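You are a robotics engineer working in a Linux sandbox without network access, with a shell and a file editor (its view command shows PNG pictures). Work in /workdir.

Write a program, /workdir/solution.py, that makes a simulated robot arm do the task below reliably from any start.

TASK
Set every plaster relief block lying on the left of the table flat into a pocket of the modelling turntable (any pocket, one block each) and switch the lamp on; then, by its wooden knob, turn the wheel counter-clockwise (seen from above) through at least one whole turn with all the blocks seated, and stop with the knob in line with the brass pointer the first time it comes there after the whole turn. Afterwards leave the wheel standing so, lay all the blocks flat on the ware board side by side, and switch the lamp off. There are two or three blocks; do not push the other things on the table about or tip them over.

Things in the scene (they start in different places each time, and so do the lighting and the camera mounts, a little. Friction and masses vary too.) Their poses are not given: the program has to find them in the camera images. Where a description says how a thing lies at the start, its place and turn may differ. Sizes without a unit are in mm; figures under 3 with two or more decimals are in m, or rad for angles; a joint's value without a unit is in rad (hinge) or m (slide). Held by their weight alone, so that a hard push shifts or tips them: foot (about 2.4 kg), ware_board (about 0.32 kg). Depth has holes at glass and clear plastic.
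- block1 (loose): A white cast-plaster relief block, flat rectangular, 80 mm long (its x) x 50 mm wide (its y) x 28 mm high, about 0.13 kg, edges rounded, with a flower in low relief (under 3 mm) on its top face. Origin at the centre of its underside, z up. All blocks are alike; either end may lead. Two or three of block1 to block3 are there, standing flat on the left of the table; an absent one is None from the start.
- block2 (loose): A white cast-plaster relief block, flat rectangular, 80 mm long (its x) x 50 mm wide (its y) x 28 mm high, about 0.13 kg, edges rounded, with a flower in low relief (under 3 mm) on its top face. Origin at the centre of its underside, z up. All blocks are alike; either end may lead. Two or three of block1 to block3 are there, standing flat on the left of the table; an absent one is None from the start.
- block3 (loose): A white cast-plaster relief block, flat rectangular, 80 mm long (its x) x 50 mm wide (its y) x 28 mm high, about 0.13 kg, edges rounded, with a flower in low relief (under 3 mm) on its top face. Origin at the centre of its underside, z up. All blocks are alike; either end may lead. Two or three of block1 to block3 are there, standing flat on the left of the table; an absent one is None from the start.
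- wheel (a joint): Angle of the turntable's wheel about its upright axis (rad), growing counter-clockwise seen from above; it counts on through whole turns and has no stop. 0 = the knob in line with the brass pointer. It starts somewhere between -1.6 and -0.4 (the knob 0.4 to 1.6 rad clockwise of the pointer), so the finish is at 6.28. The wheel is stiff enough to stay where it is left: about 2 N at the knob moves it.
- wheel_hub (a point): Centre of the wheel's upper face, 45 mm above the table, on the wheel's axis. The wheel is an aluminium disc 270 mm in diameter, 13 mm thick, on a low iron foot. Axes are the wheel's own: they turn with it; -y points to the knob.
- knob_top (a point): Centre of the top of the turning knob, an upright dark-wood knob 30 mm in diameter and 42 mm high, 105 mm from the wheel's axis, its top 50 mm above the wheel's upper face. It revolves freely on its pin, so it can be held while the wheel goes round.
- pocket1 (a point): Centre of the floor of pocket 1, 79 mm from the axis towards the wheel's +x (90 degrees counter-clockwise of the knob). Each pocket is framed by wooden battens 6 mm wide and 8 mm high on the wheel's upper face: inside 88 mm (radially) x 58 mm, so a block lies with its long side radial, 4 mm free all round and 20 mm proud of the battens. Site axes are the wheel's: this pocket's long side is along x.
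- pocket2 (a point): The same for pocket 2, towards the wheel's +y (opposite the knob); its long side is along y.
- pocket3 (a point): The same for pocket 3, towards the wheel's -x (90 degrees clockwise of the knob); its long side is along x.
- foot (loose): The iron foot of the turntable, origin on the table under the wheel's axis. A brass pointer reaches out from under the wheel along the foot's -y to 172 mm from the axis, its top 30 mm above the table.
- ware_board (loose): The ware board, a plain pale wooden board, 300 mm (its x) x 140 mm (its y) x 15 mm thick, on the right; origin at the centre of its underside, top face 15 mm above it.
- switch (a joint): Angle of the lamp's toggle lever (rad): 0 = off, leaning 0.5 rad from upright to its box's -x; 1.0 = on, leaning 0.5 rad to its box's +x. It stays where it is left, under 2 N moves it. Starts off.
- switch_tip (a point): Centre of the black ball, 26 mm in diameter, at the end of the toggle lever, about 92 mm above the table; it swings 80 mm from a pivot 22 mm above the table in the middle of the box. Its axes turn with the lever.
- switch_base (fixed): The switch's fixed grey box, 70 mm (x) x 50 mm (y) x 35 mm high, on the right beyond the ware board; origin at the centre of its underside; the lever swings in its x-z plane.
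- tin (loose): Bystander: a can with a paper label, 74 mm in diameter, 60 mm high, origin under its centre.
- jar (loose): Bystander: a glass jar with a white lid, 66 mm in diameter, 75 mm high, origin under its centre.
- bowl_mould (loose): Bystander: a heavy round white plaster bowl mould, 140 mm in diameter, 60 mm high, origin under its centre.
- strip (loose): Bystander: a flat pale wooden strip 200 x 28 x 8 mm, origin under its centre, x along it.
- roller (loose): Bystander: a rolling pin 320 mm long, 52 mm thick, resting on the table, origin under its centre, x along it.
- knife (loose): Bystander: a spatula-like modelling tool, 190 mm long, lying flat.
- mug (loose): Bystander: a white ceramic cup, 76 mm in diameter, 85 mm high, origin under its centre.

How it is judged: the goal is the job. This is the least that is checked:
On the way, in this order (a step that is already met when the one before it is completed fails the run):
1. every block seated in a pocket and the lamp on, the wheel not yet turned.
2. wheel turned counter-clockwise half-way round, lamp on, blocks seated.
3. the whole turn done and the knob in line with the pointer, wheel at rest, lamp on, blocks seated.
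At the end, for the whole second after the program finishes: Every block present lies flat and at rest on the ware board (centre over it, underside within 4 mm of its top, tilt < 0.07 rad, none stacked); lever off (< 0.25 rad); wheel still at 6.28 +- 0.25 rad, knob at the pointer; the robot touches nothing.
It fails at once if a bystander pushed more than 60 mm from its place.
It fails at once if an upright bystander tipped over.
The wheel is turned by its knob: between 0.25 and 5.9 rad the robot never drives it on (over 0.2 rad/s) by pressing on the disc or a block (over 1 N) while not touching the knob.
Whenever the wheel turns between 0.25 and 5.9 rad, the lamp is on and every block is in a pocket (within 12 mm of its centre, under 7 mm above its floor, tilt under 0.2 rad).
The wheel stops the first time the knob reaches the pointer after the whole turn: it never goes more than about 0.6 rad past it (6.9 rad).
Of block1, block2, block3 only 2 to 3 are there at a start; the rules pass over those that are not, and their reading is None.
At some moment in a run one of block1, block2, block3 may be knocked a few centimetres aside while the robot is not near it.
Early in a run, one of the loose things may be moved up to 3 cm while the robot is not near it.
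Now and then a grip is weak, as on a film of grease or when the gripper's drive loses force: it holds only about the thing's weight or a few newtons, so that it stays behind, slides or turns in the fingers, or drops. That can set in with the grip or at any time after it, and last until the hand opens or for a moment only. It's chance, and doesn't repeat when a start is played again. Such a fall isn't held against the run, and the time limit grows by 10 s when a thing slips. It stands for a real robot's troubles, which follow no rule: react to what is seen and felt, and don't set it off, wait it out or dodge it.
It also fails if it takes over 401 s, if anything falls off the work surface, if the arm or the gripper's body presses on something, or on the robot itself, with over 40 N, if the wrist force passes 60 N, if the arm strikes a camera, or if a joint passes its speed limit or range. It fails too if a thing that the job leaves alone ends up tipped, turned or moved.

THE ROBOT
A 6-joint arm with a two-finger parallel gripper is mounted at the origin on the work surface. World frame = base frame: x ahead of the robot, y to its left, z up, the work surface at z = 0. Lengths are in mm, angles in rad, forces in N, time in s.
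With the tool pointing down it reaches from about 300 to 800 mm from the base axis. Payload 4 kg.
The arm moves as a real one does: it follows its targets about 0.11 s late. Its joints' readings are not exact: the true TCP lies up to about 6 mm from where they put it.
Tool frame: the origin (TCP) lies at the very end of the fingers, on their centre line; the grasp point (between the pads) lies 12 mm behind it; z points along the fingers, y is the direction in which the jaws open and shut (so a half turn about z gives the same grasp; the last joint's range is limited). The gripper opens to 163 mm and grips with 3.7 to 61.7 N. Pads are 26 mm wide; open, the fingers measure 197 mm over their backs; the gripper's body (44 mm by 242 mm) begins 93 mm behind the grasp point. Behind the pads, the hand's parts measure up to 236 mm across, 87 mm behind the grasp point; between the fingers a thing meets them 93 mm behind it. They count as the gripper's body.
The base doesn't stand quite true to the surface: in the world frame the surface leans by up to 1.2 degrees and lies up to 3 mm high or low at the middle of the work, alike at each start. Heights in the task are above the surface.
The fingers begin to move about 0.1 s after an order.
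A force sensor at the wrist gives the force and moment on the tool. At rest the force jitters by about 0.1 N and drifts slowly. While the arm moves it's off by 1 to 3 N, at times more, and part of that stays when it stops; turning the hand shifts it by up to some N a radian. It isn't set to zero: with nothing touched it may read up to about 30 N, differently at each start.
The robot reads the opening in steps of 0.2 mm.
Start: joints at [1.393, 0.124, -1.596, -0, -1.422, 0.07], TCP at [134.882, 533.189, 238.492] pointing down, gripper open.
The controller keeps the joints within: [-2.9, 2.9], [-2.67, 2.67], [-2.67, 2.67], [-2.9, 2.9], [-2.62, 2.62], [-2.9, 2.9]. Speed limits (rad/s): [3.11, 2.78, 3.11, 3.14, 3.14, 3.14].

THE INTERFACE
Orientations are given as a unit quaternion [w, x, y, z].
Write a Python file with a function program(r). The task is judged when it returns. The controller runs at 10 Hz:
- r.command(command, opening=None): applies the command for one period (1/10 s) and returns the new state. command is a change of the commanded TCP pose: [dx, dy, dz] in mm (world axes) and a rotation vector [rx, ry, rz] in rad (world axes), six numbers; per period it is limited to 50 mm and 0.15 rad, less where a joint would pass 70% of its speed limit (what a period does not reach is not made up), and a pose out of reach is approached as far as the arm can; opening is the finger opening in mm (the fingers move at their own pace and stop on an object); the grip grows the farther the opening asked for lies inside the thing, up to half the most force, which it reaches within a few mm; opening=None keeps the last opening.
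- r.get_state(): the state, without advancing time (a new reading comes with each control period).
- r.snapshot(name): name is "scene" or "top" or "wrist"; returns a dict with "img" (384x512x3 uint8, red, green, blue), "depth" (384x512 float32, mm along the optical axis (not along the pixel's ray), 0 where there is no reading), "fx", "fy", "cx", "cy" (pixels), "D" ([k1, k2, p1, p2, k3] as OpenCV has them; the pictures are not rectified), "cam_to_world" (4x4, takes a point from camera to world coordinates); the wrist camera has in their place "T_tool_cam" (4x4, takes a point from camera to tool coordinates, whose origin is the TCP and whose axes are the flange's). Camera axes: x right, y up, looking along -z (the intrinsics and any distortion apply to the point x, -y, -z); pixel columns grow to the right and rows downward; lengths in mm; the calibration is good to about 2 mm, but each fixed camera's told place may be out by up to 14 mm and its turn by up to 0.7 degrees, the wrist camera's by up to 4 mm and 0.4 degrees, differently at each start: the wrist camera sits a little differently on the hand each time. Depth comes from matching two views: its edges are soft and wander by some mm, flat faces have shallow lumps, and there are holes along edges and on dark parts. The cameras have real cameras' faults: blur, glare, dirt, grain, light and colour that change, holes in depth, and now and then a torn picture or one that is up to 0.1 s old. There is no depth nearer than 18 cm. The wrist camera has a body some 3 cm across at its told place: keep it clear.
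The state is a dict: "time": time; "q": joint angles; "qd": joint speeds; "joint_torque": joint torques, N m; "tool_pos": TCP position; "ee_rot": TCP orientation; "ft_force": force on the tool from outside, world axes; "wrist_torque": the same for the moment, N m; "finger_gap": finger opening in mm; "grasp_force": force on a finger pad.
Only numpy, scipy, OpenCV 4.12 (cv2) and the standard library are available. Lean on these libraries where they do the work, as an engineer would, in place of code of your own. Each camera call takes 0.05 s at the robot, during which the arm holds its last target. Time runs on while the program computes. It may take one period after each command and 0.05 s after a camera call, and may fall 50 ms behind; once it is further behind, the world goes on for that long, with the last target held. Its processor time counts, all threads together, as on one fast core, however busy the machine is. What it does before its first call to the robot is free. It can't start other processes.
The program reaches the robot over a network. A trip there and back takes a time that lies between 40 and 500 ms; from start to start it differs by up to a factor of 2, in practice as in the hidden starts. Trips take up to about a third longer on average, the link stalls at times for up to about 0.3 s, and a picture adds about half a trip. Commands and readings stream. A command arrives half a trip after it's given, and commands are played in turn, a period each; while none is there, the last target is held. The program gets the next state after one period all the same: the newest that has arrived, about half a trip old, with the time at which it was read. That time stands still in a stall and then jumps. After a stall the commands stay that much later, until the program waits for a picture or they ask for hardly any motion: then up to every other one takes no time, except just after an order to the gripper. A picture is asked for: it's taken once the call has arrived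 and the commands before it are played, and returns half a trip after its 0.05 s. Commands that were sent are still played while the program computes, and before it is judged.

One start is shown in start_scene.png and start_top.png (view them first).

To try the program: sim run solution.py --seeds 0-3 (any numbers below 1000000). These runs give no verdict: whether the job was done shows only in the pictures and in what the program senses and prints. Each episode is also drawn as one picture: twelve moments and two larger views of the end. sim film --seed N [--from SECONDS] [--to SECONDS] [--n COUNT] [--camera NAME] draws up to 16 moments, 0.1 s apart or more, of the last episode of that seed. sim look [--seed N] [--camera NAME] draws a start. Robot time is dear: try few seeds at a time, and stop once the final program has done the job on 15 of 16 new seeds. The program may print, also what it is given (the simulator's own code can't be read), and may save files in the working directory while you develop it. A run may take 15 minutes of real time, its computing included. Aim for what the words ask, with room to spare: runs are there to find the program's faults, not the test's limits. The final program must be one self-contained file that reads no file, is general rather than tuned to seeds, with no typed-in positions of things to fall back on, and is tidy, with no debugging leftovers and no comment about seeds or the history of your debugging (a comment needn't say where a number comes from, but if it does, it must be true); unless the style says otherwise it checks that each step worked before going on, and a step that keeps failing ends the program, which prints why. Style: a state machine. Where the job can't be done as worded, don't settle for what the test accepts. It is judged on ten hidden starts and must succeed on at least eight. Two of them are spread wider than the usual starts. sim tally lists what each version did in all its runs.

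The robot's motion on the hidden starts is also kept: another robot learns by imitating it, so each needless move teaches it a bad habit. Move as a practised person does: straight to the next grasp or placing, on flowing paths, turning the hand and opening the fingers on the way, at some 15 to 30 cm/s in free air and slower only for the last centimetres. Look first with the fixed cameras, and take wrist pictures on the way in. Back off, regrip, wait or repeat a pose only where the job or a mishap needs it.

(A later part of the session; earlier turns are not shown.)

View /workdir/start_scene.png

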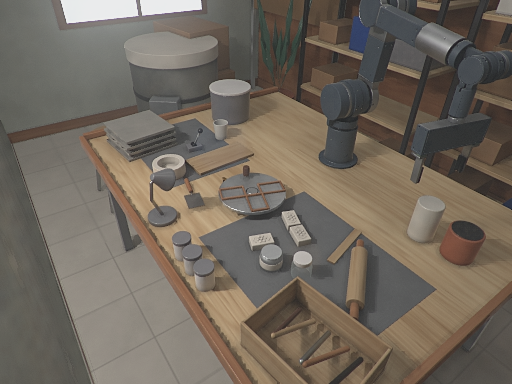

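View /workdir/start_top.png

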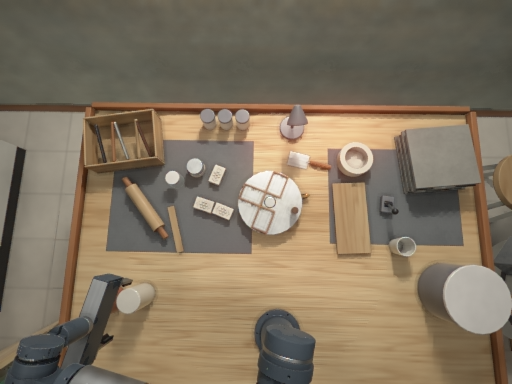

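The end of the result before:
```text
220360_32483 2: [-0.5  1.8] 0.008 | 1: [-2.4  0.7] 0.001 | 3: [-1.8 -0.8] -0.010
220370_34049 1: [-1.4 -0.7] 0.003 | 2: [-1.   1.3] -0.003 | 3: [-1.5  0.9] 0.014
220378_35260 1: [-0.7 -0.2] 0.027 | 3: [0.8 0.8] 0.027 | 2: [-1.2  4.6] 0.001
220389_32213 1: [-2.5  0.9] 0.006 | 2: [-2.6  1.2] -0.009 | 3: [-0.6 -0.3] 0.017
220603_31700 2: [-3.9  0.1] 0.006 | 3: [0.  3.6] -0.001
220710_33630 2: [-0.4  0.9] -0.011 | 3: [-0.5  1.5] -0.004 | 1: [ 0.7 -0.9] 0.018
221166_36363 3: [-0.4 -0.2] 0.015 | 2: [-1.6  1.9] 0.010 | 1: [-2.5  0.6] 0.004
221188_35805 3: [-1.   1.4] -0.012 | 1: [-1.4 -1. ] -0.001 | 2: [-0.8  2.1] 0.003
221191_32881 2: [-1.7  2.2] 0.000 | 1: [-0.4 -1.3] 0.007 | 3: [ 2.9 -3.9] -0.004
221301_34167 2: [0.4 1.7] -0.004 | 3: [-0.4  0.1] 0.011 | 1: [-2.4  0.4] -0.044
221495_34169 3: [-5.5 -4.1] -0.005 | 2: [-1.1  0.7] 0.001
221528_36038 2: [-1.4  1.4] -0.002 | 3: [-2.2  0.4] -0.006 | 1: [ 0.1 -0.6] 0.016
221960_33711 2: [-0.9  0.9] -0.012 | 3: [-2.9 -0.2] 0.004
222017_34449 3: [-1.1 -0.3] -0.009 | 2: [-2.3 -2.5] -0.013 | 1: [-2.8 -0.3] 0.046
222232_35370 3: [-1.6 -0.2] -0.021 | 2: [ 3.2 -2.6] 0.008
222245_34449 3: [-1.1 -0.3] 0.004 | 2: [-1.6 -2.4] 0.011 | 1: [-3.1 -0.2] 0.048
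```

```bash
cd /workdir && sim run solution.py --seeds 104-107
```

```text
seed 104: ran (85.0 s, 0.4 s of it while the program computed)
  peaks (forces smoothed over 0.04 s; joint_speed as a share of its limit): {'wrist_N': 20.84, 'joint_speed': 0.32}
  printed:
       0.0 s  found 2 blocks, the wheel, the board and the switch
       9.3 s  a block lies in pocket 3
      17.5 s  a block lies in pocket 1
      25.1 s  the lamp is on
      37.9 s  the knob stands at the pointer
      46.1 s  a block lies on the board
      54.1 s  a block has left its place
      54.1 s  the place for a block is not free
      66.9 s  a block lies on the board
      76.1 s  a block lies on the board
      81.6 s  the lamp is off
      83.2 s  the job is done
seed 105: ran (67.11 s, 0.4 s of it while the program computed)
  peaks (forces smoothed over 0.04 s; joint_speed as a share of its limit): {'wrist_N': 22.12, 'joint_speed': 0.32}
  printed:
       0.0 s  found 2 blocks, the wheel, the board and the switch
      10.1 s  a block lies in pocket 2
      18.4 s  a block lies in pocket 3
      25.8 s  the lamp is on
      39.1 s  the knob stands at the pointer
      47.9 s  a block lies on the board
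      57.7 s  a block lies on the board
      63.4 s  the lamp is off
      65.3 s  the job is done
seed 106: ran (64.91 s, 0.32 s of it while the program computed)
  peaks (forces smoothed over 0.04 s; joint_speed as a share of its limit): {'wrist_N': 32.68, 'joint_speed': 0.33}
  printed:
       0.0 s  found 2 blocks, the wheel, the board and the switch
       9.1 s  a block lies in pocket 3
      17.5 s  a block did not go down cleanly
      19.1 s  the block lies well after all
      26.0 s  the lamp is on
      38.5 s  the knob stands at the pointer
      46.9 s  a block lies on the board
      56.0 s  a block lies on the board
      61.5 s  the lamp is off
      63.2 s  the job is done
seed 107: ran (74.01 s, 0.47 s of it while the program computed)
  peaks (forces smoothed over 0.04 s; joint_speed as a share of its limit): {'wrist_N': 22.36, 'joint_speed': 0.43}
  printed:
       0.0 s  found 2 blocks, the wheel, the board and the switch
       9.2 s  a block lies in pocket 3
      17.6 s  a block lies in pocket 1
      24.3 s  the lamp is on
      37.2 s  the knob stands at the pointer
      45.6 s  a block lies on the board
      55.5 s  a block lies on the board
      57.9 s  the top camera shows something out of place
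      65.2 s  a block lies on the board
      70.7 s  the lamp is off
      72.3 s  the job is done
seed 104 drawn, picture: /workdir/pics/film_46_104.png
seed 105 drawn, picture: /workdir/pics/film_46_105.png
seed 106 drawn, picture: /workdir/pics/film_46_106.png
seed 107 drawn, picture: /workdir/pics/film_46_107.png
4 run
```

View /workdir/pics/film_46_104.png

View /workdir/pics/film_46_107.png

```bash
cd /workdir && sim film --seed 106 --from 15.8 --to 19 --n 12 --camera wrist; sim film --seed 104 --from 46 --to 68 --n 12 --camera top; sim film --seed 107 --from 53 --to 66 --n 12 --camera top
```

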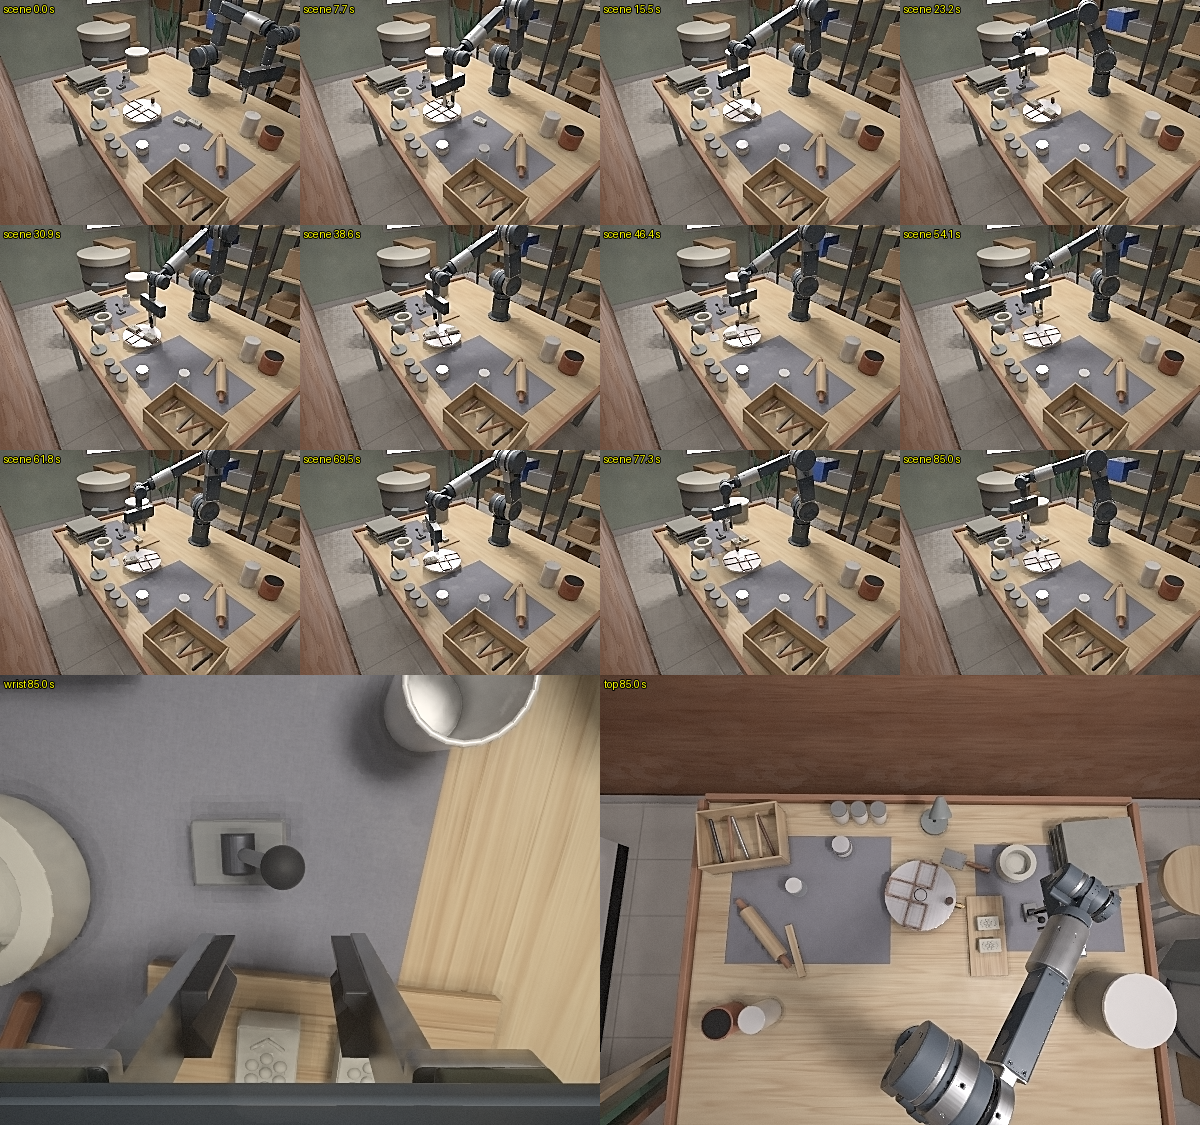

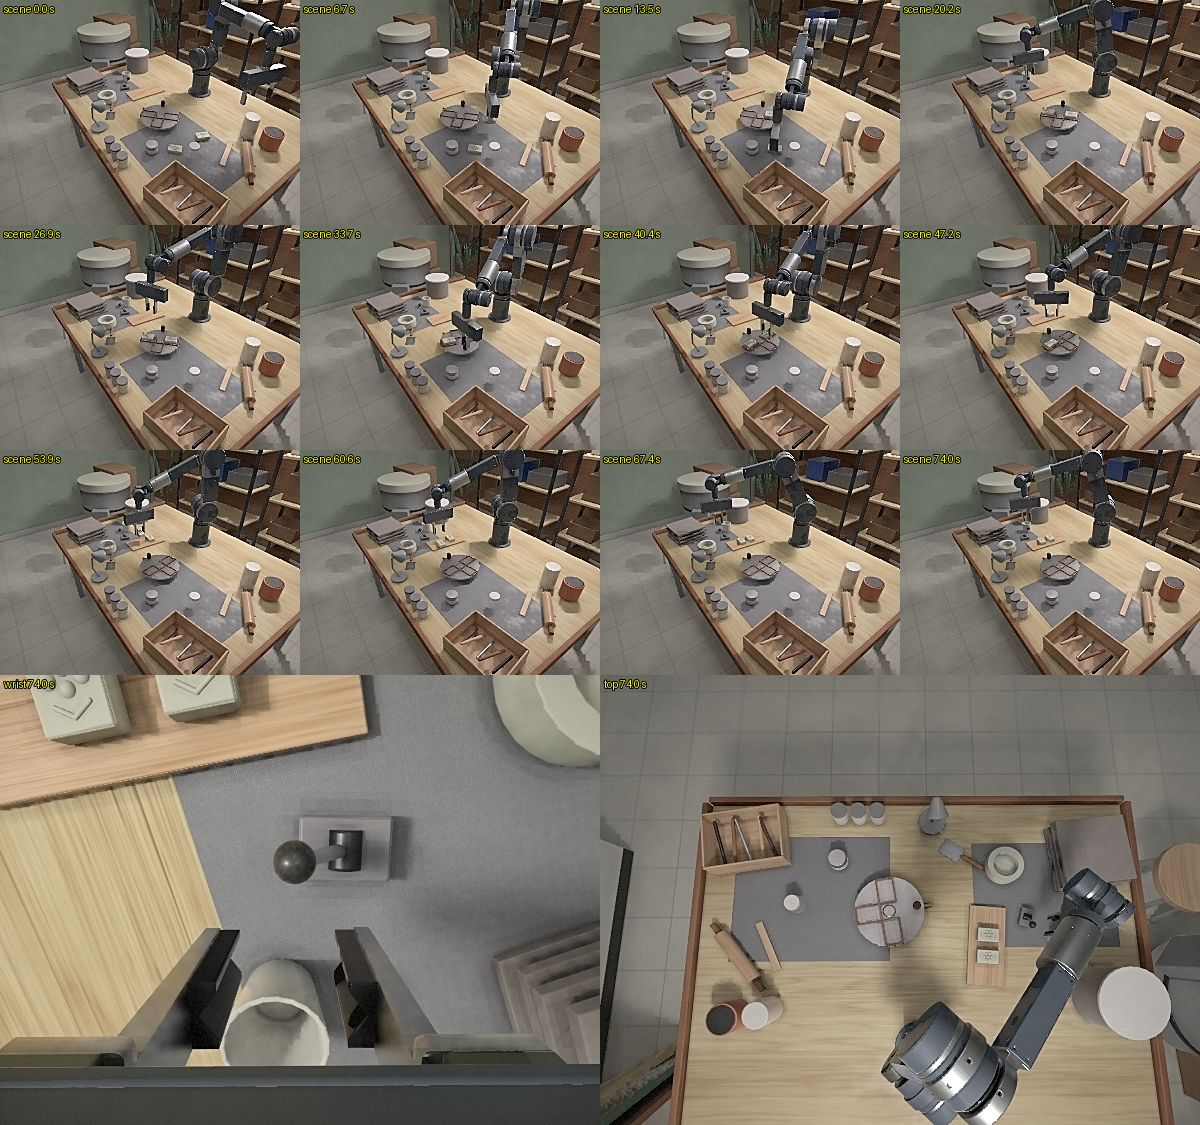

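```text
picture: /workdir/pics/part_3_106.png
picture: /workdir/pics/part_4_104.png
picture: /workdir/pics/part_5_107.png
```

View /workdir/pics/part_3_106.png

View /workdir/pics/part_4_104.png

View /workdir/pics/part_5_107.png

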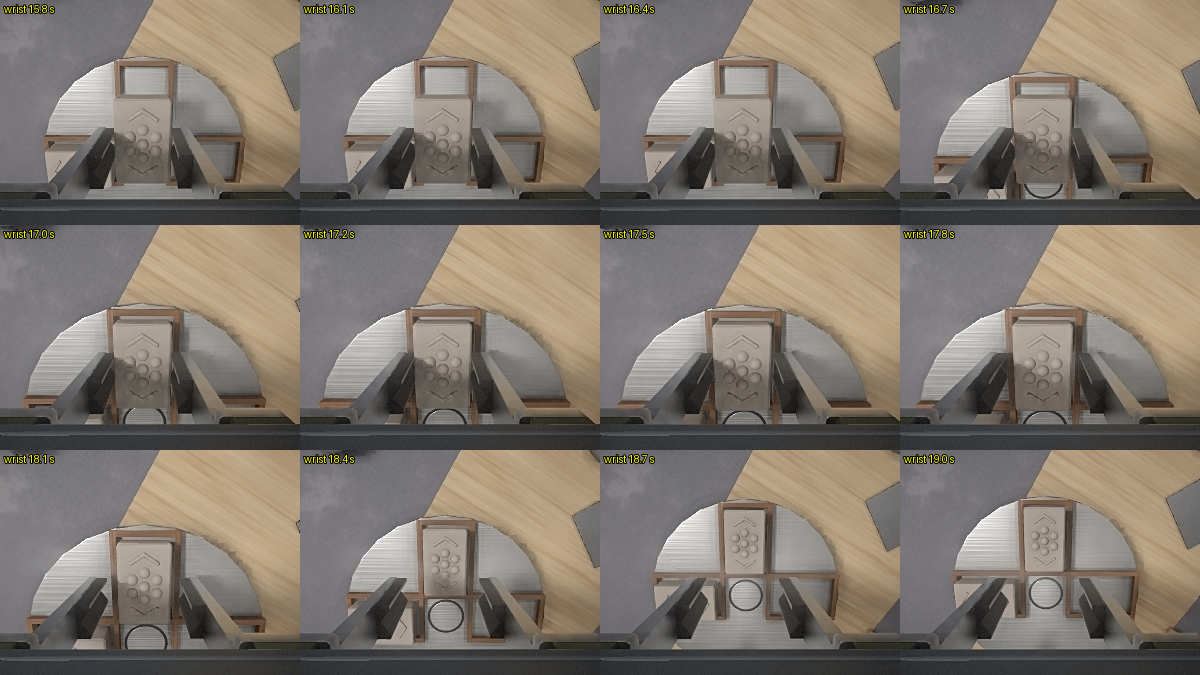

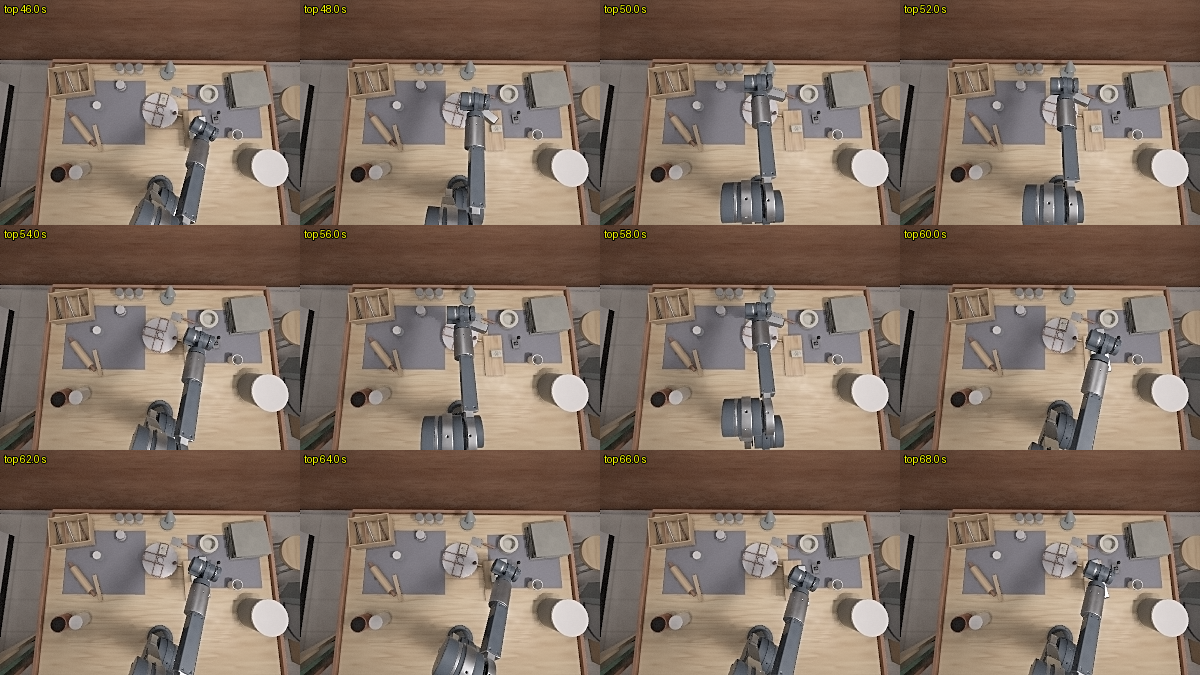

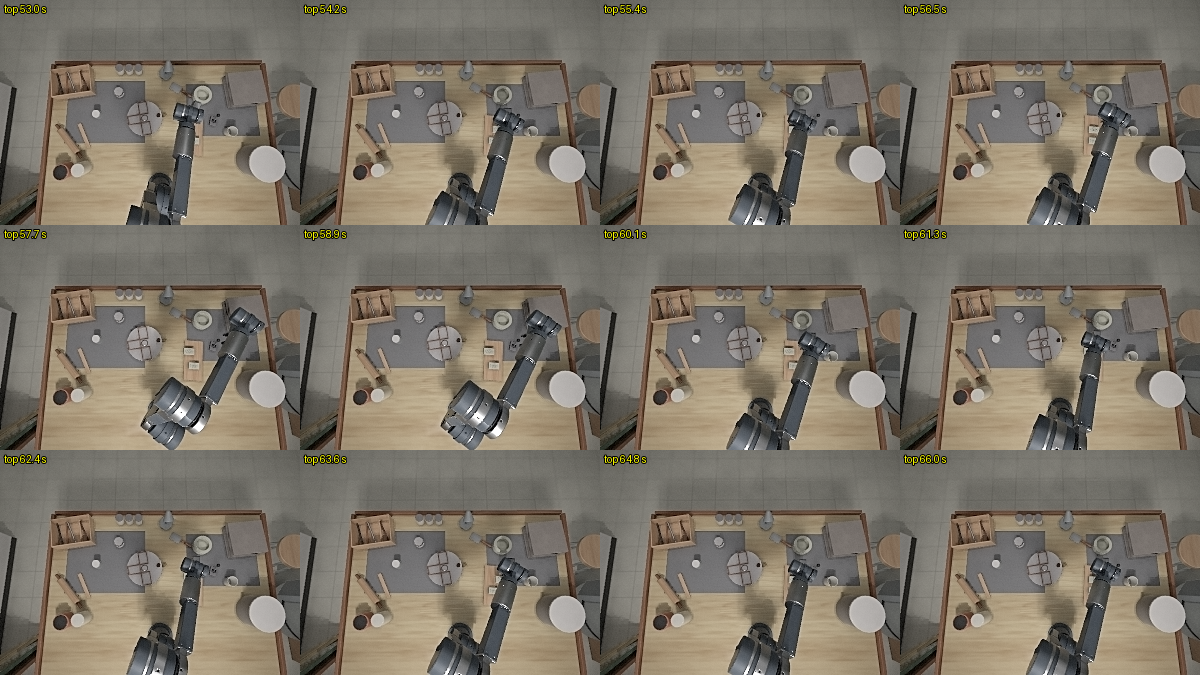

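```bash
cd /workdir && cat > dev/q.py <<'E'
from lib import *
rows=[]
for f in sorted(glob.glob('data/r*.pkl'))[-18:]:
    log,pics=load(f)
    cp=[p for p in pics if p['tag']=='crank']
    if not cp: continue
    cp=cp[0];v,t=view(cp);w=S.find_wheel(v,t,cp['ctx']['wheel'])
    for p in pics:
        if p['tag']!='seat':continue
        v2,t2=view(p);w2=S.find_wheel(v2,t2,p['ctx']['wheel'])
        if w2 is None: continue
        seg=[l for l in log[p['i']:p['i']+25] if 'lower_block' in l['tag']]
        if not seg: continue
        end=seg[-1]['cmd'];k=min((1,2,3),key=lambda k:S.distance(w2.pocket(k)[0],end))
        yaw=S.bearing(S.measured_rotation(p['state']).as_matrix()[:,0])
        c,y=w.pocket(k);out=np.cos(yaw-y)>0
        m=S.find_rectangles(v,w.face.raised(28),(80,50),S.grid(c,10,5),5,4,5)
        if not m or m[0].seen<.7: continue
        i=p['i']+len(seg)
        rel=[l for l in log[i:i+6]]
        e=S.local(m[0].centre,c,yaw);dw=S.local(w2.pocket(k)[0],c,yaw);db=S.local(m[0].centre,end,yaw)
        rows.append([out,*e,*dw,*db,k])
        print(f[10:22],k,'out' if out else 'in ','block-pocket',e,'aim-pocket',dw,'block-aim',db,'seen %.2f'%m[0].seen, 'wheel turn %.3f'%S.wrap(w2.knob-w.knob))
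R=np.array(rows)
for o in(0,1):print(o,(R[:,0]==o).sum(),R[R[:,0]==o,1:7].mean(0),R[R[:,0]==o,1:7].std(0))
E
python3 dev/q.py
```

```text
220360_32483 3 in  block-pocket [1.8 0.8] aim-pocket [2.2 1.8] block-aim [-0.2 -1.1] seen 0.78 wheel turn 0.005
220360_32483 1 out block-pocket [-2.4  0.7] aim-pocket [0.4 0.6] block-aim [-12.7   0.2] seen 0.85 wheel turn -0.014
220370_34049 3 out block-pocket [-1.5  0.9] aim-pocket [-0.8 -0.7] block-aim [-0.9  1.6] seen 0.83 wheel turn 0.002
220370_34049 1 in  block-pocket [1.4 0.7] aim-pocket [ 1.  -0.1] block-aim [0.3 0.8] seen 0.84 wheel turn 0.001
220378_35260 3 out block-pocket [0.8 0.8] aim-pocket [-1.3 -0.2] block-aim [1.8 1.1] seen 0.76 wheel turn -0.004
220378_35260 1 in  block-pocket [0.7 0.2] aim-pocket [-0.9  0.9] block-aim [ 1.4 -0.6] seen 0.85 wheel turn 0.004
220389_32213 2 out block-pocket [-2.7  1.1] aim-pocket [-0.2 -1.3] block-aim [-12.7   2.2] seen 0.79 wheel turn -0.001
220603_31700 3 out block-pocket [-0.1  3.6] aim-pocket [-1.7 -1.4] block-aim [1.4 5.1] seen 0.78 wheel turn 0.001
220710_33630 3 out block-pocket [-0.5  1.5] aim-pocket [-0.4  0.7] block-aim [-0.3  0.9] seen 0.80 wheel turn 0.004
220710_33630 1 in  block-pocket [-0.7  0.9] aim-pocket [0.1 0.4] block-aim [-1.   0.5] seen 0.82 wheel turn 0.007
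221166_36363 3 in  block-pocket [0.4 0.2] aim-pocket [1.5 1.2] block-aim [-11.1  -1.2] seen 0.78 wheel turn -0.002
221166_36363 1 out block-pocket [-2.5  0.6] aim-pocket [0.6 0.8] block-aim [-13.   -0.2] seen 0.85 wheel turn -0.014
221188_35805 3 out block-pocket [-1.   1.3] aim-pocket [0.7 0. ] block-aim [-1.9  1.3] seen 0.79 wheel turn 0.007
221188_35805 1 in  block-pocket [1.4 1. ] aim-pocket [0.8 0.3] block-aim [0.3 0.7] seen 0.85 wheel turn 0.007
221191_32881 3 out block-pocket [ 2.9 -3.9] aim-pocket [-0.1 -0.1] block-aim [ 2.8 -3.8] seen 0.78 wheel turn 0.007
221191_32881 1 in  block-pocket [0.4 1.3] aim-pocket [0.5 0.4] block-aim [-0.3  0.9] seen 0.82 wheel turn 0.008
221301_34167 2 out block-pocket [0.4 1.7] aim-pocket [ 0.3 -0.1] block-aim [0.  1.8] seen 0.79 wheel turn -0.002
221495_34169 3 out block-pocket [-5.4 -4.3] aim-pocket [-2.7  1.2] block-aim [-2.8 -5.3] seen 0.70 wheel turn 0.005
221495_34169 2 out block-pocket [-1.1  0.7] aim-pocket [-0.3 -1.5] block-aim [-0.9  2.2] seen 0.79 wheel turn 0.005
221528_36038 3 out block-pocket [-2.2  0.3] aim-pocket [-1.4 -0.6] block-aim [-1.  1.] seen 0.83 wheel turn 0.006
221528_36038 1 in  block-pocket [-0.1  0.6] aim-pocket [ 0.8 -0.1] block-aim [-0.9  0.8] seen 0.82 wheel turn 0.002
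221960_33711 2 out block-pocket [-0.9  0.9] aim-pocket [ 0.9 -1.7] block-aim [-2.   2.6] seen 0.78 wheel turn -0.008
222017_34449 3 in  block-pocket [1.1 0.2] aim-pocket [1.1 0.6] block-aim [ 0.2 -0.5] seen 0.78 wheel turn 0.003
222017_34449 1 out block-pocket [-2.8 -0.3] aim-pocket [-0.9  0.5] block-aim [-11.7  -0.8] seen 0.85 wheel turn -0.016
222232_35370 2 out block-pocket [ 3.2 -2.6] aim-pocket [ 0.2 -0.1] block-aim [ 2.9 -2.6] seen 0.73 wheel turn 0.002
222245_34449 3 in  block-pocket [1.1 0.2] aim-pocket [1.  0.5] block-aim [ 0.2 -0.4] seen 0.77 wheel turn 0.003
222245_34449 1 out block-pocket [-3.1 -0.2] aim-pocket [-1.   0.7] block-aim [-11.9  -0.9] seen 0.85 wheel turn -0.011
0 10 [ 0.8  0.6  0.8  0.6 -1.1 -0. ] [0.7 0.4 0.8 0.6 3.4 0.8]
1 17 [-1.1  0.2 -0.5 -0.2 -3.7  0.4] [2.1 2.  0.9 0.9 5.8 2.4]
```

```bash
cd /workdir && cat > dev/q.py <<'E'
from lib import *
ims=[]
for f in sorted(glob.glob('data/r*.pkl'))[-18:]:
    log,pics=load(f)
    for p,n in zip(pics,pics[1:]):
        if p['tag']!='pick' or n['tag'] not in('seat','lay'):continue
        g=n['ctx']['grasp']
        if g is None or g.turn or g.block.size!=S.FLAT: continue
        v,t=view(p);b=g.block
        yaw=g.pose[3]
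        back=S.local(b.centre,p['state']['tool_pos'],yaw)[0]
        ev=v.evidence(b.top,4,5)
        xs=np.arange(-50,50.1,.5);ys=np.arange(-15,16,3.)
        P=np.array([[b.centre[:2]+x*S.unit(yaw)+y*S.unit(yaw+np.pi/2) for x in xs] for y in ys])
        pr=ev(P).mean(0)
        def cross(s):
            i=100
            while 0<i<200 and pr[i]>0.0:i+=s
            return xs[i],pr[np.clip(i+6*s,0,200)]
        # in-hand far edge from colour
        M=n['ctx']['mount'];R=M[:3,:3]*[1,-1,-1]
        X=np.arange(20,60,.25);pts=np.array([[x,y,-15.5] for y in(-12,-6,0,6,12) for x in X])
        px=cv2.projectPoints((pts-M[:3,3])@R,np.zeros(3),np.zeros(3),S.intrinsics(n),n['D'])[0].reshape(5,-1,2).astype(np.float32)
        im=cv2.remap(n['img'],px,None,cv2.INTER_LINEAR)
        ims.append(np.repeat(im,2,0))
        print(len(ims),f[10:22],n['tag'],'back %.0f shift %d open %d'%(back,g.shift,g.opening),'near %.1f (%.1f) far %.1f (%.1f)'%(*cross(-1),*cross(1)))
E
python3 dev/q.py
```

```text
1 220360_32483 seat back 35 shift 0 open 66 near -38.5 (-1.0) far 39.5 (-1.0)
2 220360_32483 seat back 35 shift 0 open 66 near -38.0 (-1.0) far 39.5 (-1.0)
3 220360_32483 seat back 28 shift 10 open 60 near -39.0 (-1.0) far 39.0 (-1.0)
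4 220360_32483 lay back 35 shift 0 open 66 near -39.5 (-1.0) far 38.5 (-1.0)
5 220360_32483 lay back 33 shift 0 open 66 near -39.0 (-1.0) far 39.5 (-1.0)
6 220360_32483 lay back 38 shift 0 open 66 near -39.0 (-1.0) far 38.5 (-1.0)
7 220370_34049 seat back 40 shift 0 open 66 near -39.5 (-1.0) far 39.0 (-1.0)
8 220370_34049 seat back 34 shift 0 open 66 near -39.0 (-1.0) far 39.5 (-1.0)
9 220370_34049 seat back 36 shift 0 open 66 near -39.5 (-1.0) far 39.0 (-1.0)
10 220370_34049 lay back 34 shift 0 open 66 near -39.5 (-1.0) far 39.0 (-1.0)
11 220370_34049 lay back 34 shift 0 open 66 near -39.0 (-1.0) far 39.5 (-1.0)
12 220370_34049 lay back 31 shift 0 open 66 near -38.5 (-0.6) far 39.5 (-1.0)
13 220378_35260 seat back 43 shift 0 open 66 near -38.5 (-1.0) far 39.5 (-1.0)
14 220378_35260 seat back 38 shift 0 open 66 near -38.5 (-1.0) far 39.5 (-1.0)
15 220378_35260 seat back 36 shift 0 open 66 near -39.5 (-1.0) far 38.5 (-1.0)
16 220378_35260 lay back 34 shift 0 open 66 near -39.5 (-0.9) far 38.0 (-1.0)
17 220378_35260 lay back 37 shift 0 open 66 near -39.5 (-1.0) far 39.0 (-1.0)
18 220378_35260 lay back 38 shift 0 open 66 near -39.5 (-1.0) far 39.0 (-1.0)
19 220389_32213 seat back 16 shift 10 open 60 near -40.5 (-0.8) far 37.5 (-1.0)
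20 220389_32213 seat back 36 shift 0 open 66 near -38.5 (-1.0) far 39.5 (-1.0)
21 220389_32213 seat back 34 shift 0 open 66 near -38.5 (-1.0) far 39.5 (-1.0)
22 220389_32213 lay back 36 shift 0 open 66 near -39.5 (-1.0) far 39.0 (-1.0)
23 220389_32213 lay back 35 shift 0 open 66 near -39.5 (-1.0) far 39.0 (-1.0)
24 220389_32213 lay back 34 shift 0 open 66 near -40.0 (-1.0) far 37.5 (-1.0)
25 220603_31700 seat back 16 shift 0 open 66 near -39.0 (-0.8) far 39.5 (-1.0)
26 220603_31700 seat back 29 shift 0 open 66 near -39.5 (-1.0) far 39.5 (-1.0)
27 220603_31700 seat back 35 shift 0 open 66 near -39.0 (-1.0) far 39.5 (-1.0)
28 220603_31700 seat back 35 shift 0 open 66 near -38.5 (-1.0) far 39.5 (-1.0)
29 220603_31700 lay back 35 shift 0 open 66 near -38.0 (-1.0) far 39.5 (-1.0)
30 220603_31700 lay back 21 shift 0 open 66 near -39.5 (-0.9) far 39.5 (-1.0)
31 220710_33630 seat back 35 shift 0 open 66 near -39.0 (-0.9) far 39.5 (-0.7)
32 220710_33630 seat back 41 shift 0 open 66 near -40.0 (-1.0) far 38.0 (-1.0)
33 220710_33630 seat back 35 shift 0 open 66 near -38.5 (-0.9) far 39.5 (-1.0)
34 220710_33630 lay back 25 shift 0 open 66 near -39.0 (-0.7) far 39.5 (-1.0)
35 220710_33630 lay back 31 shift 0 open 66 near -39.0 (-0.9) far 39.5 (-1.0)
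36 220710_33630 lay back 33 shift 0 open 66 near -39.5 (-1.0) far 38.5 (-1.0)
37 220710_33630 lay back 28 shift 0 open 60 near -39.5 (-1.0) far 39.5 (-1.0)
38 220710_33630 lay back 22 shift 0 open 60 near -40.0 (-1.0) far 38.5 (-0.9)
39 220966_35988 seat back -2 shift 0 open 66 near -41.0 (-0.9) far 39.5 (-1.0)
40 221166_36363 seat back 26 shift 10 open 60 near -41.0 (-0.4) far 40.0 (-1.0)
41 221166_36363 seat back 57 shift 0 open 66 near -38.0 (-1.0) far 39.5 (-1.0)
42 221166_36363 seat back 37 shift 0 open 66 near -39.5 (-1.0) far 38.5 (-1.0)
43 221166_36363 seat back 32 shift 0 open 66 near -40.0 (-1.0) far 38.0 (-1.0)
44 221166_36363 seat back 25 shift 10 open 60 near -39.5 (-1.0) far 39.0 (-1.0)
45 221166_36363 lay back 20 shift 10 open 60 near -40.0 (-0.6) far 39.0 (-1.0)
46 221166_36363 lay back 33 shift 0 open 66 near -39.0 (-1.0) far 39.0 (-1.0)
47 221166_36363 lay back 21 shift 10 open 60 near -40.0 (-0.9) far 38.5 (-1.0)
48 221188_35805 seat back 31 shift 0 open 66 near -38.0 (-1.0) far 40.0 (-1.0)
49 221188_35805 seat back 28 shift 0 open 66 near -39.0 (-1.0) far 39.0 (-1.0)
50 221188_35805 seat back 15 shift 0 open 66 near -32.0 (0.0) far 40.0 (-1.0)
51 221188_35805 lay back 18 shift 0 open 66 near -39.0 (-0.7) far 39.0 (-1.0)
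52 221188_35805 lay back 28 shift 0 open 66 near -38.5 (-0.8) far 39.5 (-1.0)
53 221188_35805 lay back 22 shift 0 open 66 near -40.5 (-0.8) far 38.0 (-1.0)
54 221191_32881 seat back 33 shift 0 open 66 near -40.0 (-1.0) far 39.0 (-1.0)
55 221191_32881 seat back 35 shift 0 open 66 near -39.5 (-1.0) far 38.5 (-1.0)
56 221191_32881 seat back 37 shift 0 open 66 near -38.5 (-1.0) far 39.0 (-1.0)
57 221191_32881 lay back 30 shift 0 open 66 near -39.5 (-1.0) far 39.5 (-1.0)
58 221191_32881 lay back 33 shift 0 open 66 near -39.0 (-1.0) far 39.5 (-1.0)
59 221301_34167 seat back 14 shift 0 open 66 near -40.0 (-0.5) far 39.5 (-1.0)
60 221301_34167 seat back 33 shift 0 open 66 near -39.5 (-1.0) far 39.5 (-0.8)
61 221301_34167 seat back 26 shift 0 open 66 near -39.0 (-1.0) far 39.0 (-1.0)
62 221301_34167 lay back 19 shift 0 open 66 near -40.0 (-0.8) far 38.5 (-1.0)
63 221301_34167 lay back 32 shift 0 open 66 near -38.5 (-1.0) far 40.0 (-1.0)
64 221495_34169 seat back 17 shift 0 open 66 near -40.0 (-1.0) far 38.5 (-1.0)
65 221495_34169 seat back 32 shift 0 open 66 near -39.5 (-0.9) far 39.0 (-1.0)
66 221495_34169 lay back 23 shift 0 open 66 near -39.5 (-1.0) far 39.0 (-1.0)
67 221495_34169 lay back 17 shift 0 open 66 near -39.5 (-1.0) far 39.0 (-1.0)
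68 221528_36038 seat back 9 shift 0 open 66 near -39.5 (-1.0) far 39.5 (-1.0)
69 221528_36038 seat back 35 shift 0 open 66 near -39.5 (-1.0) far 39.5 (-1.0)
70 221528_36038 seat back 35 shift 0 open 66 near -39.5 (-1.0) far 39.5 (-1.0)
71 221528_36038 lay back 21 shift 0 open 66 near -39.0 (-1.0) far 39.5 (-1.0)
72 221528_36038 lay back 28 shift 0 open 66 near -39.5 (-1.0) far 40.0 (-1.0)
73 221528_36038 lay back 16 shift 0 open 66 near -40.0 (-0.9) far 39.0 (-1.0)
74 221960_33711 seat back 22 shift 0 open 60 near -38.5 (-0.9) far 39.5 (-1.0)
75 221960_33711 seat back 34 shift 0 open 66 near -38.0 (-1.0) far 39.5 (-1.0)
76 221960_33711 lay back 23 shift 0 open 66 near -39.0 (-0.9) far 39.0 (-1.0)
77 221960_33711 lay back 22 shift 0 open 66 near -38.5 (-0.9) far 40.0 (-1.0)
78 222017_34449 seat back 35 shift 0 open 66 near -38.5 (-1.0) far 39.5 (-1.0)
79 222017_34449 seat back 16 shift 10 open 60 near -39.5 (-0.6) far 39.5 (-1.0)
80 222017_34449 seat back 14 shift 10 open 60 near -40.0 (-0.9) far 39.5 (-1.0)
81 222017_34449 lay back 31 shift 0 open 66 near -39.0 (-1.0) far 39.0 (-1.0)
82 222017_34449 lay back 36 shift 0 open 66 near -39.0 (-1.0) far 39.5 (-1.0)
83 222017_34449 lay back 27 shift 0 open 66 near -39.0 (-0.8) far 39.5 (-1.0)
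84 222232_35370 seat back 35 shift 0 open 66 near -38.5 (-1.0) far 39.5 (-1.0)
85 222232_35370 seat back 37 shift 0 open 66 near -39.5 (-0.8) far 38.5 (-1.0)
86 222245_34449 seat back 35 shift 0 open 66 near -38.5 (-1.0) far 39.5 (-1.0)
87 222245_34449 seat back 16 shift 10 open 60 near -40.0 (-0.6) far 39.0 (-1.0)
88 222245_34449 seat back 14 shift 10 open 60 near -40.0 (-0.9) far 39.5 (-1.0)
```

```bash
cd /workdir && PYTHONPATH=dev:$PYTHONPATH python3 - <<'E'
from ed import Ed
with Ed() as rep:
    rep('''        points = view.cloud(2)
        points = points[distance(points, block.centre) < 100].astype(float)
''','''        points = view.cloud(2)
        below_fingers = points[:, 2] < self.arm.pose[2] - 15
        points = points[below_fingers & (distance(points, block.centre) < 100)].astype(float)
''')
    rep('''25 + 10 * ahead @''','''27 + 8 * ahead @''')
E
cat > dev/q.py <<'E'
from lib import *
import types
n_=0
for f in sorted(glob.glob('data/r*.pkl'))[-18:]:
    log,pics=load(f)
    for p,n in zip(pics,pics[1:]):
        if p['tag']!='pick' or n['tag'] not in('seat','lay'):continue
        g=n['ctx']['grasp']
        if g is None: continue
        v,t=view(p)
        j=S.Job.__new__(S.Job);j.__dict__.update(n['ctx']);j.grasp=None;j.table=t;j.scenery=np.zeros((0,3))
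        j.arm=S.Arm.__new__(S.Arm);j.arm.state=p['state'];j.arm.pose=j.arm.measured_pose(g.pose[3])
        h=j.best_grasp(v,g.block);n_+=1
        if g.shift or g.opening!=66 or h.shift or h.opening!=66:print(f[10:22],n['tag'],(g.turn,g.shift,g.opening),(h.turn,h.shift,h.opening))
print(n_)
E
python3 dev/q.py
```

```text
220360_32483 seat (0, 10, 60.0) (0, 0, 66.0)
220389_32213 seat (0, 10, 60.0) (0, 0, 66.0)
220710_33630 lay (0, 0, 60.0) (0, 0, 66.0)
220710_33630 lay (0, 0, 60.0) (0, 0, 66.0)
221166_36363 seat (0, 10, 60.0) (0, 0, 66.0)
221166_36363 seat (0, 10, 60.0) (0, 0, 66.0)
221166_36363 lay (0, 10, 60.0) (0, 0, 66.0)
221166_36363 lay (0, 10, 60.0) (0, 0, 66.0)
221191_32881 lay (1.5707963267948966, 0, 92.0) (0, 0, 66.0)
221301_34167 lay (1.5707963267948966, 0, 92.0) (1.5707963267948966, 0, 92.0)
221301_34167 lay (1.5707963267948966, 0, 92.0) (1.5707963267948966, 0, 92.0)
221301_34167 lay (1.5707963267948966, 0, 92.0) (1.5707963267948966, 0, 92.0)
221960_33711 seat (0, 0, 60.0) (0, 0, 60.0)
222017_34449 seat (0, 10, 60.0) (0, 0, 66.0)
222017_34449 seat (0, 10, 60.0) (0, 0, 66.0)
222245_34449 seat (0, 10, 60.0) (0, 0, 66.0)
222245_34449 seat (0, 10, 60.0) (0, 0, 66.0)
92
```

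```bash
cd /workdir && sim run solution.py --seeds 108-111
```

```text
seed 108: ran (89.23 s, 0.42 s of it while the program computed)
  peaks (forces smoothed over 0.04 s; joint_speed as a share of its limit): {'wrist_N': 20.65, 'joint_speed': 0.39}
  printed:
       0.0 s  found 3 blocks, the wheel, the board and the switch
       9.8 s  a block lies in pocket 3
      17.9 s  a block lies in pocket 1
      27.1 s  a block lies in pocket 2
      34.0 s  the lamp is on
      46.7 s  the knob stands at the pointer
      54.8 s  a block lies on the board
      63.1 s  a block has left its place
      64.6 s  a block lies on the board
      71.1 s  a block lies on the board
      80.3 s  a block lies on the board
      85.8 s  the lamp is off
      87.5 s  the job is done
seed 109: ran (86.87 s, 0.52 s of it while the program computed)
  peaks (forces smoothed over 0.04 s; joint_speed as a share of its limit): {'wrist_N': 28.93, 'joint_speed': 0.37}
  printed:
       0.0 s  found 3 blocks, the wheel, the board and the switch
       9.5 s  a block did not go down cleanly
      11.2 s  the block lies well after all
      19.7 s  a block lies in pocket 3
      28.3 s  a block lies in pocket 1
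      35.3 s  the lamp is on
      48.2 s  the knob stands at the pointer
      57.2 s  a block lies on the board
      67.6 s  a block lies on the board
      78.0 s  a block lies on the board
      83.6 s  the lamp is off
      85.2 s  the job is done
seed 110: ran (82.91 s, 0.44 s of it while the program computed)
  peaks (forces smoothed over 0.04 s; joint_speed as a share of its limit): {'wrist_N': 18.63, 'joint_speed': 0.38}
  printed:
       0.0 s  found 3 blocks, the wheel, the board and the switch
       9.3 s  a block lies in pocket 3
      16.9 s  a block lies in pocket 1
      25.9 s  a block lies in pocket 2
      32.9 s  the lamp is on
      45.9 s  the knob stands at the pointer
      54.5 s  a block lies on the board
      64.8 s  a block lies on the board
      74.3 s  a block lies on the board
      79.6 s  the lamp is off
      81.3 s  the job is done
seed 111: ran (67.38 s, 0.49 s of it while the program computed)
  peaks (forces smoothed over 0.04 s; joint_speed as a share of its limit): {'wrist_N': 21.71, 'joint_speed': 0.43}
  printed:
       0.0 s  found 2 blocks, the wheel, the board and the switch
      10.0 s  a block lies in pocket 2
      18.9 s  a block lies in pocket 3
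      25.4 s  the lamp is on
      37.7 s  the knob stands at the pointer
      42.5 s  a block slipped out of the fingers
      49.8 s  a block lies on the board
      58.4 s  a block lies on the board
      64.0 s  the lamp is off
      65.7 s  the job is done
seed 108 drawn, picture: /workdir/pics/film_50_108.png
seed 109 drawn, picture: /workdir/pics/film_50_109.png
seed 110 drawn, picture: /workdir/pics/film_50_110.png
seed 111 drawn, picture: /workdir/pics/film_50_111.png
4 run
```

```bash
cd /workdir && python3 - <<'E'
s=open('/workdir/dev/wrap.py').read()
hook='''
sd=S.Job.set_down
def sd2(j,*a):
    r=sd(j,*a);j.n=getattr(j,'n',0)+1
    if j.n>=2:
        j.travel_over_wheel(60);(lambda:j.look_from_wrist())();raise S.Stuck('end of experiment')
    return r
S.Job.set_down=sd2
'''
open('/workdir/dev/exp.py','w').write(s.replace('#HOOK',hook))
E
sim run dev/exp.py --seeds 106,109 | grep -v drawn; python3 dev/s.py -2 -1; python3 dev/t.py -1 '' 7.8 10;python3 dev/t.py -2 '' 15.8 18
```

```text
seed 106: ran (21.17 s, 0.16 s of it while the program computed)
  peaks (forces smoothed over 0.04 s; joint_speed as a share of its limit): {'wrist_N': 1.91, 'joint_speed': 0.33}
  printed:
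       0.0 s  found 2 blocks, the wheel, the board and the switch
       9.1 s  a block lies in pocket 3
      17.6 s  a block lies in pocket 2
    Giving up end of experiment
    data/r1799222731_33180.pkl
seed 109: ran (21.57 s, 0.22 s of it while the program computed)
  peaks (forces smoothed over 0.04 s; joint_speed as a share of its limit): {'wrist_N': 2.3, 'joint_speed': 0.36}
  printed:
       0.0 s  found 3 blocks, the wheel, the board and the switch
       9.5 s  a block lies in pocket 2
      18.2 s  a block lies in pocket 3
    Giving up end of experiment
    data/r1799222732_34118.pkl
2 run
--- -2 mount [-0.8  1.2  0.7]
7.8 seat/sd2/set_down/lower_block [-0.8 -0.8 -2.4] [ 1.   0.4 -0.3] gap 49.9 grip 14.3
16.2 seat/sd2/set_down/lower_block [-0.5 -0.9 -1.1] [ 1.   0.5 -0. ] gap 49.9 grip 14.5
--- -1 mount [-1.9 -2.3 -0.2]
8.1 seat/sd2/set_down/lower_block [-0.5 -1.1 -3. ] [ 1.1  0.5 -1.2] gap 49.9 grip 16.9
16.8 seat/sd2/set_down/lower_block [-0.5 -0.5 -1.3] [ 1.5  0.6 -0.6] gap 49.9 grip 15.1
8.09 n/lower_block/descend/follow [628.4 109.6 113.5] [626.9 108.1 116.4] [-0.3 -0.  -1.8] 49.9 30.8
8.18 n/lower_block/descend/follow [630.9 113.5 109.1] [627.  108.1 116.3] [-0.5 -0.2 -1.3] 49.9 30.8
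8.29 n/lower_block/descend/follow [635.  120.  101.9] [627.6 108.3 115.2] [-0.  -0.3 -1.4] 49.9 18.8
8.38 n/lower_block/descend/follow [639.2 126.3  91.3] [629.1 108.9 112.5] [-0.1 -0.1 -1.3] 49.9 17.0
8.48 n/lower_block/descend/follow [641.1 129.3  79.9] [632.5 112.5 107.5] [ 0.9 -0.  -2.6] 49.9 16.9
8.57 n/lower_block/descend/follow [641.5 129.8  71.3] [635.8 117.4 101.8] [ 1.1 -0.4 -1.8] 49.9 16.9
8.68 n/lower_block/descend/follow [641.5 129.7  65.7] [639.8 124.8  91. ] [ 0.1 -0.6 -1.2] 49.9 16.9
8.78 n/lower_block/descend/follow [641.5 129.7  61.8] [641.2 128.7  79. ] [-0.4 -0.5 -3. ] 49.9 16.9
8.89 n/lower_block/descend/follow [641.5 129.6  58.5] [642.9 130.   70.7] [ 0.2 -1.1 -1.8] 49.9 16.9
9.00 n/lower_block/descend/follow [641.5 129.6  55.6] [642.8 130.1  66.1] [-0.3  0.3 -1.5] 49.9 16.9
9.08 n/lower_block/descend/follow [641.5 129.6  53.8] [642.4 130.   63.1] [ 0.8  0.5 -1.5] 49.9 16.9
9.18 n/lower_block/descend/follow [641.5 129.5  53.3] [642.2 130.   59.7] [ 1.1 -0.5 -1.2] 49.9 16.9
9.28 at/sd2/set_down/release/hold [641.5 129.5  53.3] [641.9 129.9  56.5] [-0.8  0.3 -1.5] 49.9 16.9
9.38 at/sd2/set_down/release/hold [641.5 129.5  53.3] [641.5 129.9  54.4] [ 0.3  0.  -1.9] 49.9 16.9
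9.50 at/sd2/set_down/release/hold [641.5 129.5  53.3] [641.5 129.9  53.7] [ 0.5 -0.1  0.3] 52.1 0.0
9.59 travel_to_look/travel/follow [641.5 129.5  56.4] [641.6 129.9  53.7] [ 0.1 -0.   0. ] 63.2 0.0
9.68 travel_to_look/travel/follow [641.5 129.5  61.5] [641.6 129.9  53.7] [0.  0.3 0.3] 65.7 0.0
9.78 travel_to_look/travel/follow [641.5 129.5  69.4] [641.5 129.9  53.7] [0.1 0.1 0.2] 65.9 0.0
9.88 travel_to_look/travel/follow [640.4 131.1  79.2] [640.8 129.7  54.2] [ 0.4 -0.2 -0.2] 65.9 0.0
9.99 travel_to_look/travel/follow [635.3 138.7  86.8] [638.7 129.1  59.4] [-0.3 -0.3 -0.8] 65.9 0.0
16.23 n/lower_block/descend/follow [579.6  45.2 113.9] [577.8  44.4 116.4] [ 0.2  0.2 -0.9] 49.9 30.8
16.32 n/lower_block/descend/follow [583.3  47.5 109.5] [577.8  44.2 116.4] [ 0.2  0.  -1.1] 49.9 30.8
16.42 n/lower_block/descend/follow [589.4  51.5 102.1] [577.8  44.2 116.4] [ 0.4 -0.  -0.8] 49.9 30.8
16.51 n/lower_block/descend/follow [595.3  55.3  91.6] [577.7  44.1 114.6] [-0.5  0.3 -0.5] 49.9 14.5
16.58 n/lower_block/descend/follow [598.   57.   80.6] [580.6  44.6 111.2] [-0.3  0.3 -0.8] 49.9 14.5
16.72 n/lower_block/descend/follow [598.5  57.3  72.4] [590.   48.6 101.3] [ 0.   0.  -0.5] 49.9 14.5
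16.82 n/lower_block/descend/follow [598.4  57.2  67. ] [596.   53.7  88.8] [ 0.6 -0.9 -0. ] 49.9 14.5
16.93 n/lower_block/descend/follow [598.4  57.2  63.3] [597.8  56.   77.6] [ 0.6 -0.2 -0.9] 49.9 14.5
17.02 n/lower_block/descend/follow [598.4  57.1  60. ] [599.7  56.9  72.2] [ 0.2  0.5 -1.1] 49.9 14.5
17.12 n/lower_block/descend/follow [598.3  57.1  57.2] [599.8  57.1  67.9] [ 0.2 -0.1 -0.6] 49.9 14.5
17.22 n/lower_block/descend/follow [598.3  57.1  55.4] [599.4  57.2  64.7] [ 1.   0.3 -0.6] 49.9 14.5
17.32 n/lower_block/descend/follow [598.3  57.1  54.9] [599.   57.2  61.1] [ 0.5  0.3 -0.5] 49.9 14.5
17.42 at/sd2/set_down/release/hold [598.3  57.1  54.9] [598.7  57.1  57.9] [ 0.1  0.1 -1.6] 49.9 14.5
17.52 at/sd2/set_down/release/hold [598.3  57.1  54.9] [598.4  57.1  55.8] [ 0.2 -0.4 -0.8] 49.9 14.5
17.60 at/sd2/set_down/release/hold [598.3  57.1  54.9] [598.3  57.1  55.2] [ 0.2 -0.1 -0.9] 49.9 14.5
17.69 travel_to_look/travel/follow [598.3  57.1  58. ] [598.4  57.1  55.3] [ 0.4 -0.   0.3] 60.3 0.0
17.78 travel_to_look/travel/follow [598.3  57.1  63.2] [598.4  57.2  55.3] [0.3 0.1 0.3] 65.2 0.0
17.88 travel_to_look/travel/follow [598.3  57.1  71.7] [598.4  57.2  55.3] [0.2 0.  0.4] 65.9 0.0
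```

```bash
cd /workdir && sim film --seed 106 --from 15.8 --to 19 --n 12 --camera wrist; cat > dev/q.py <<'E'
from lib import *
a=cv2.imread('pics/part_3_106.png');b=cv2.imread(sorted(glob.glob('pics/part_*_106.png'))[-1])
t=lambda im:np.hstack([im[r*225+50:r*225+210,c*300+80:c*300+210] for r,c in((0,0),(1,0),(1,1),(1,2),(1,3))])
cv2.imwrite('dev/m.png',cv2.resize(np.vstack([t(a),t(b)]),None,fx=2.4,fy=2.4,interpolation=cv2.INTER_CUBIC))
for k in(-2,-1):
    log,pics=load(k);p=pics[-1];v,t=view(p);w=S.find_wheel(v,t,p['ctx']['wheel'])
    for b in p['ctx']['blocks']:
        if b.place is None: continue
        c,y=w.pocket(b.place)
        m=S.find_rectangles(v,w.face.raised(28),(80,50),S.grid(c,10,5),5,4,5)
        if m: print(k,b.place,S.local(m[0].centre,c,y),'%.3f'%S.wrap(m[0].yaw-y,np.pi),m[0].seen)
E
python3 dev/q.py
```

View /workdir/dev/m.png

```text
picture: /workdir/pics/part_6_106.png
-2 3 [-2.  -0.3] 0.017 0.7450456023216248
-2 2 [-0.9  1.6] 0.034 0.7010026574134827
-1 2 [-0.5  0.8] 0.005 0.7754994630813599
-1 3 [ 0.2 -0.3] -0.013 0.6089649200439453
```

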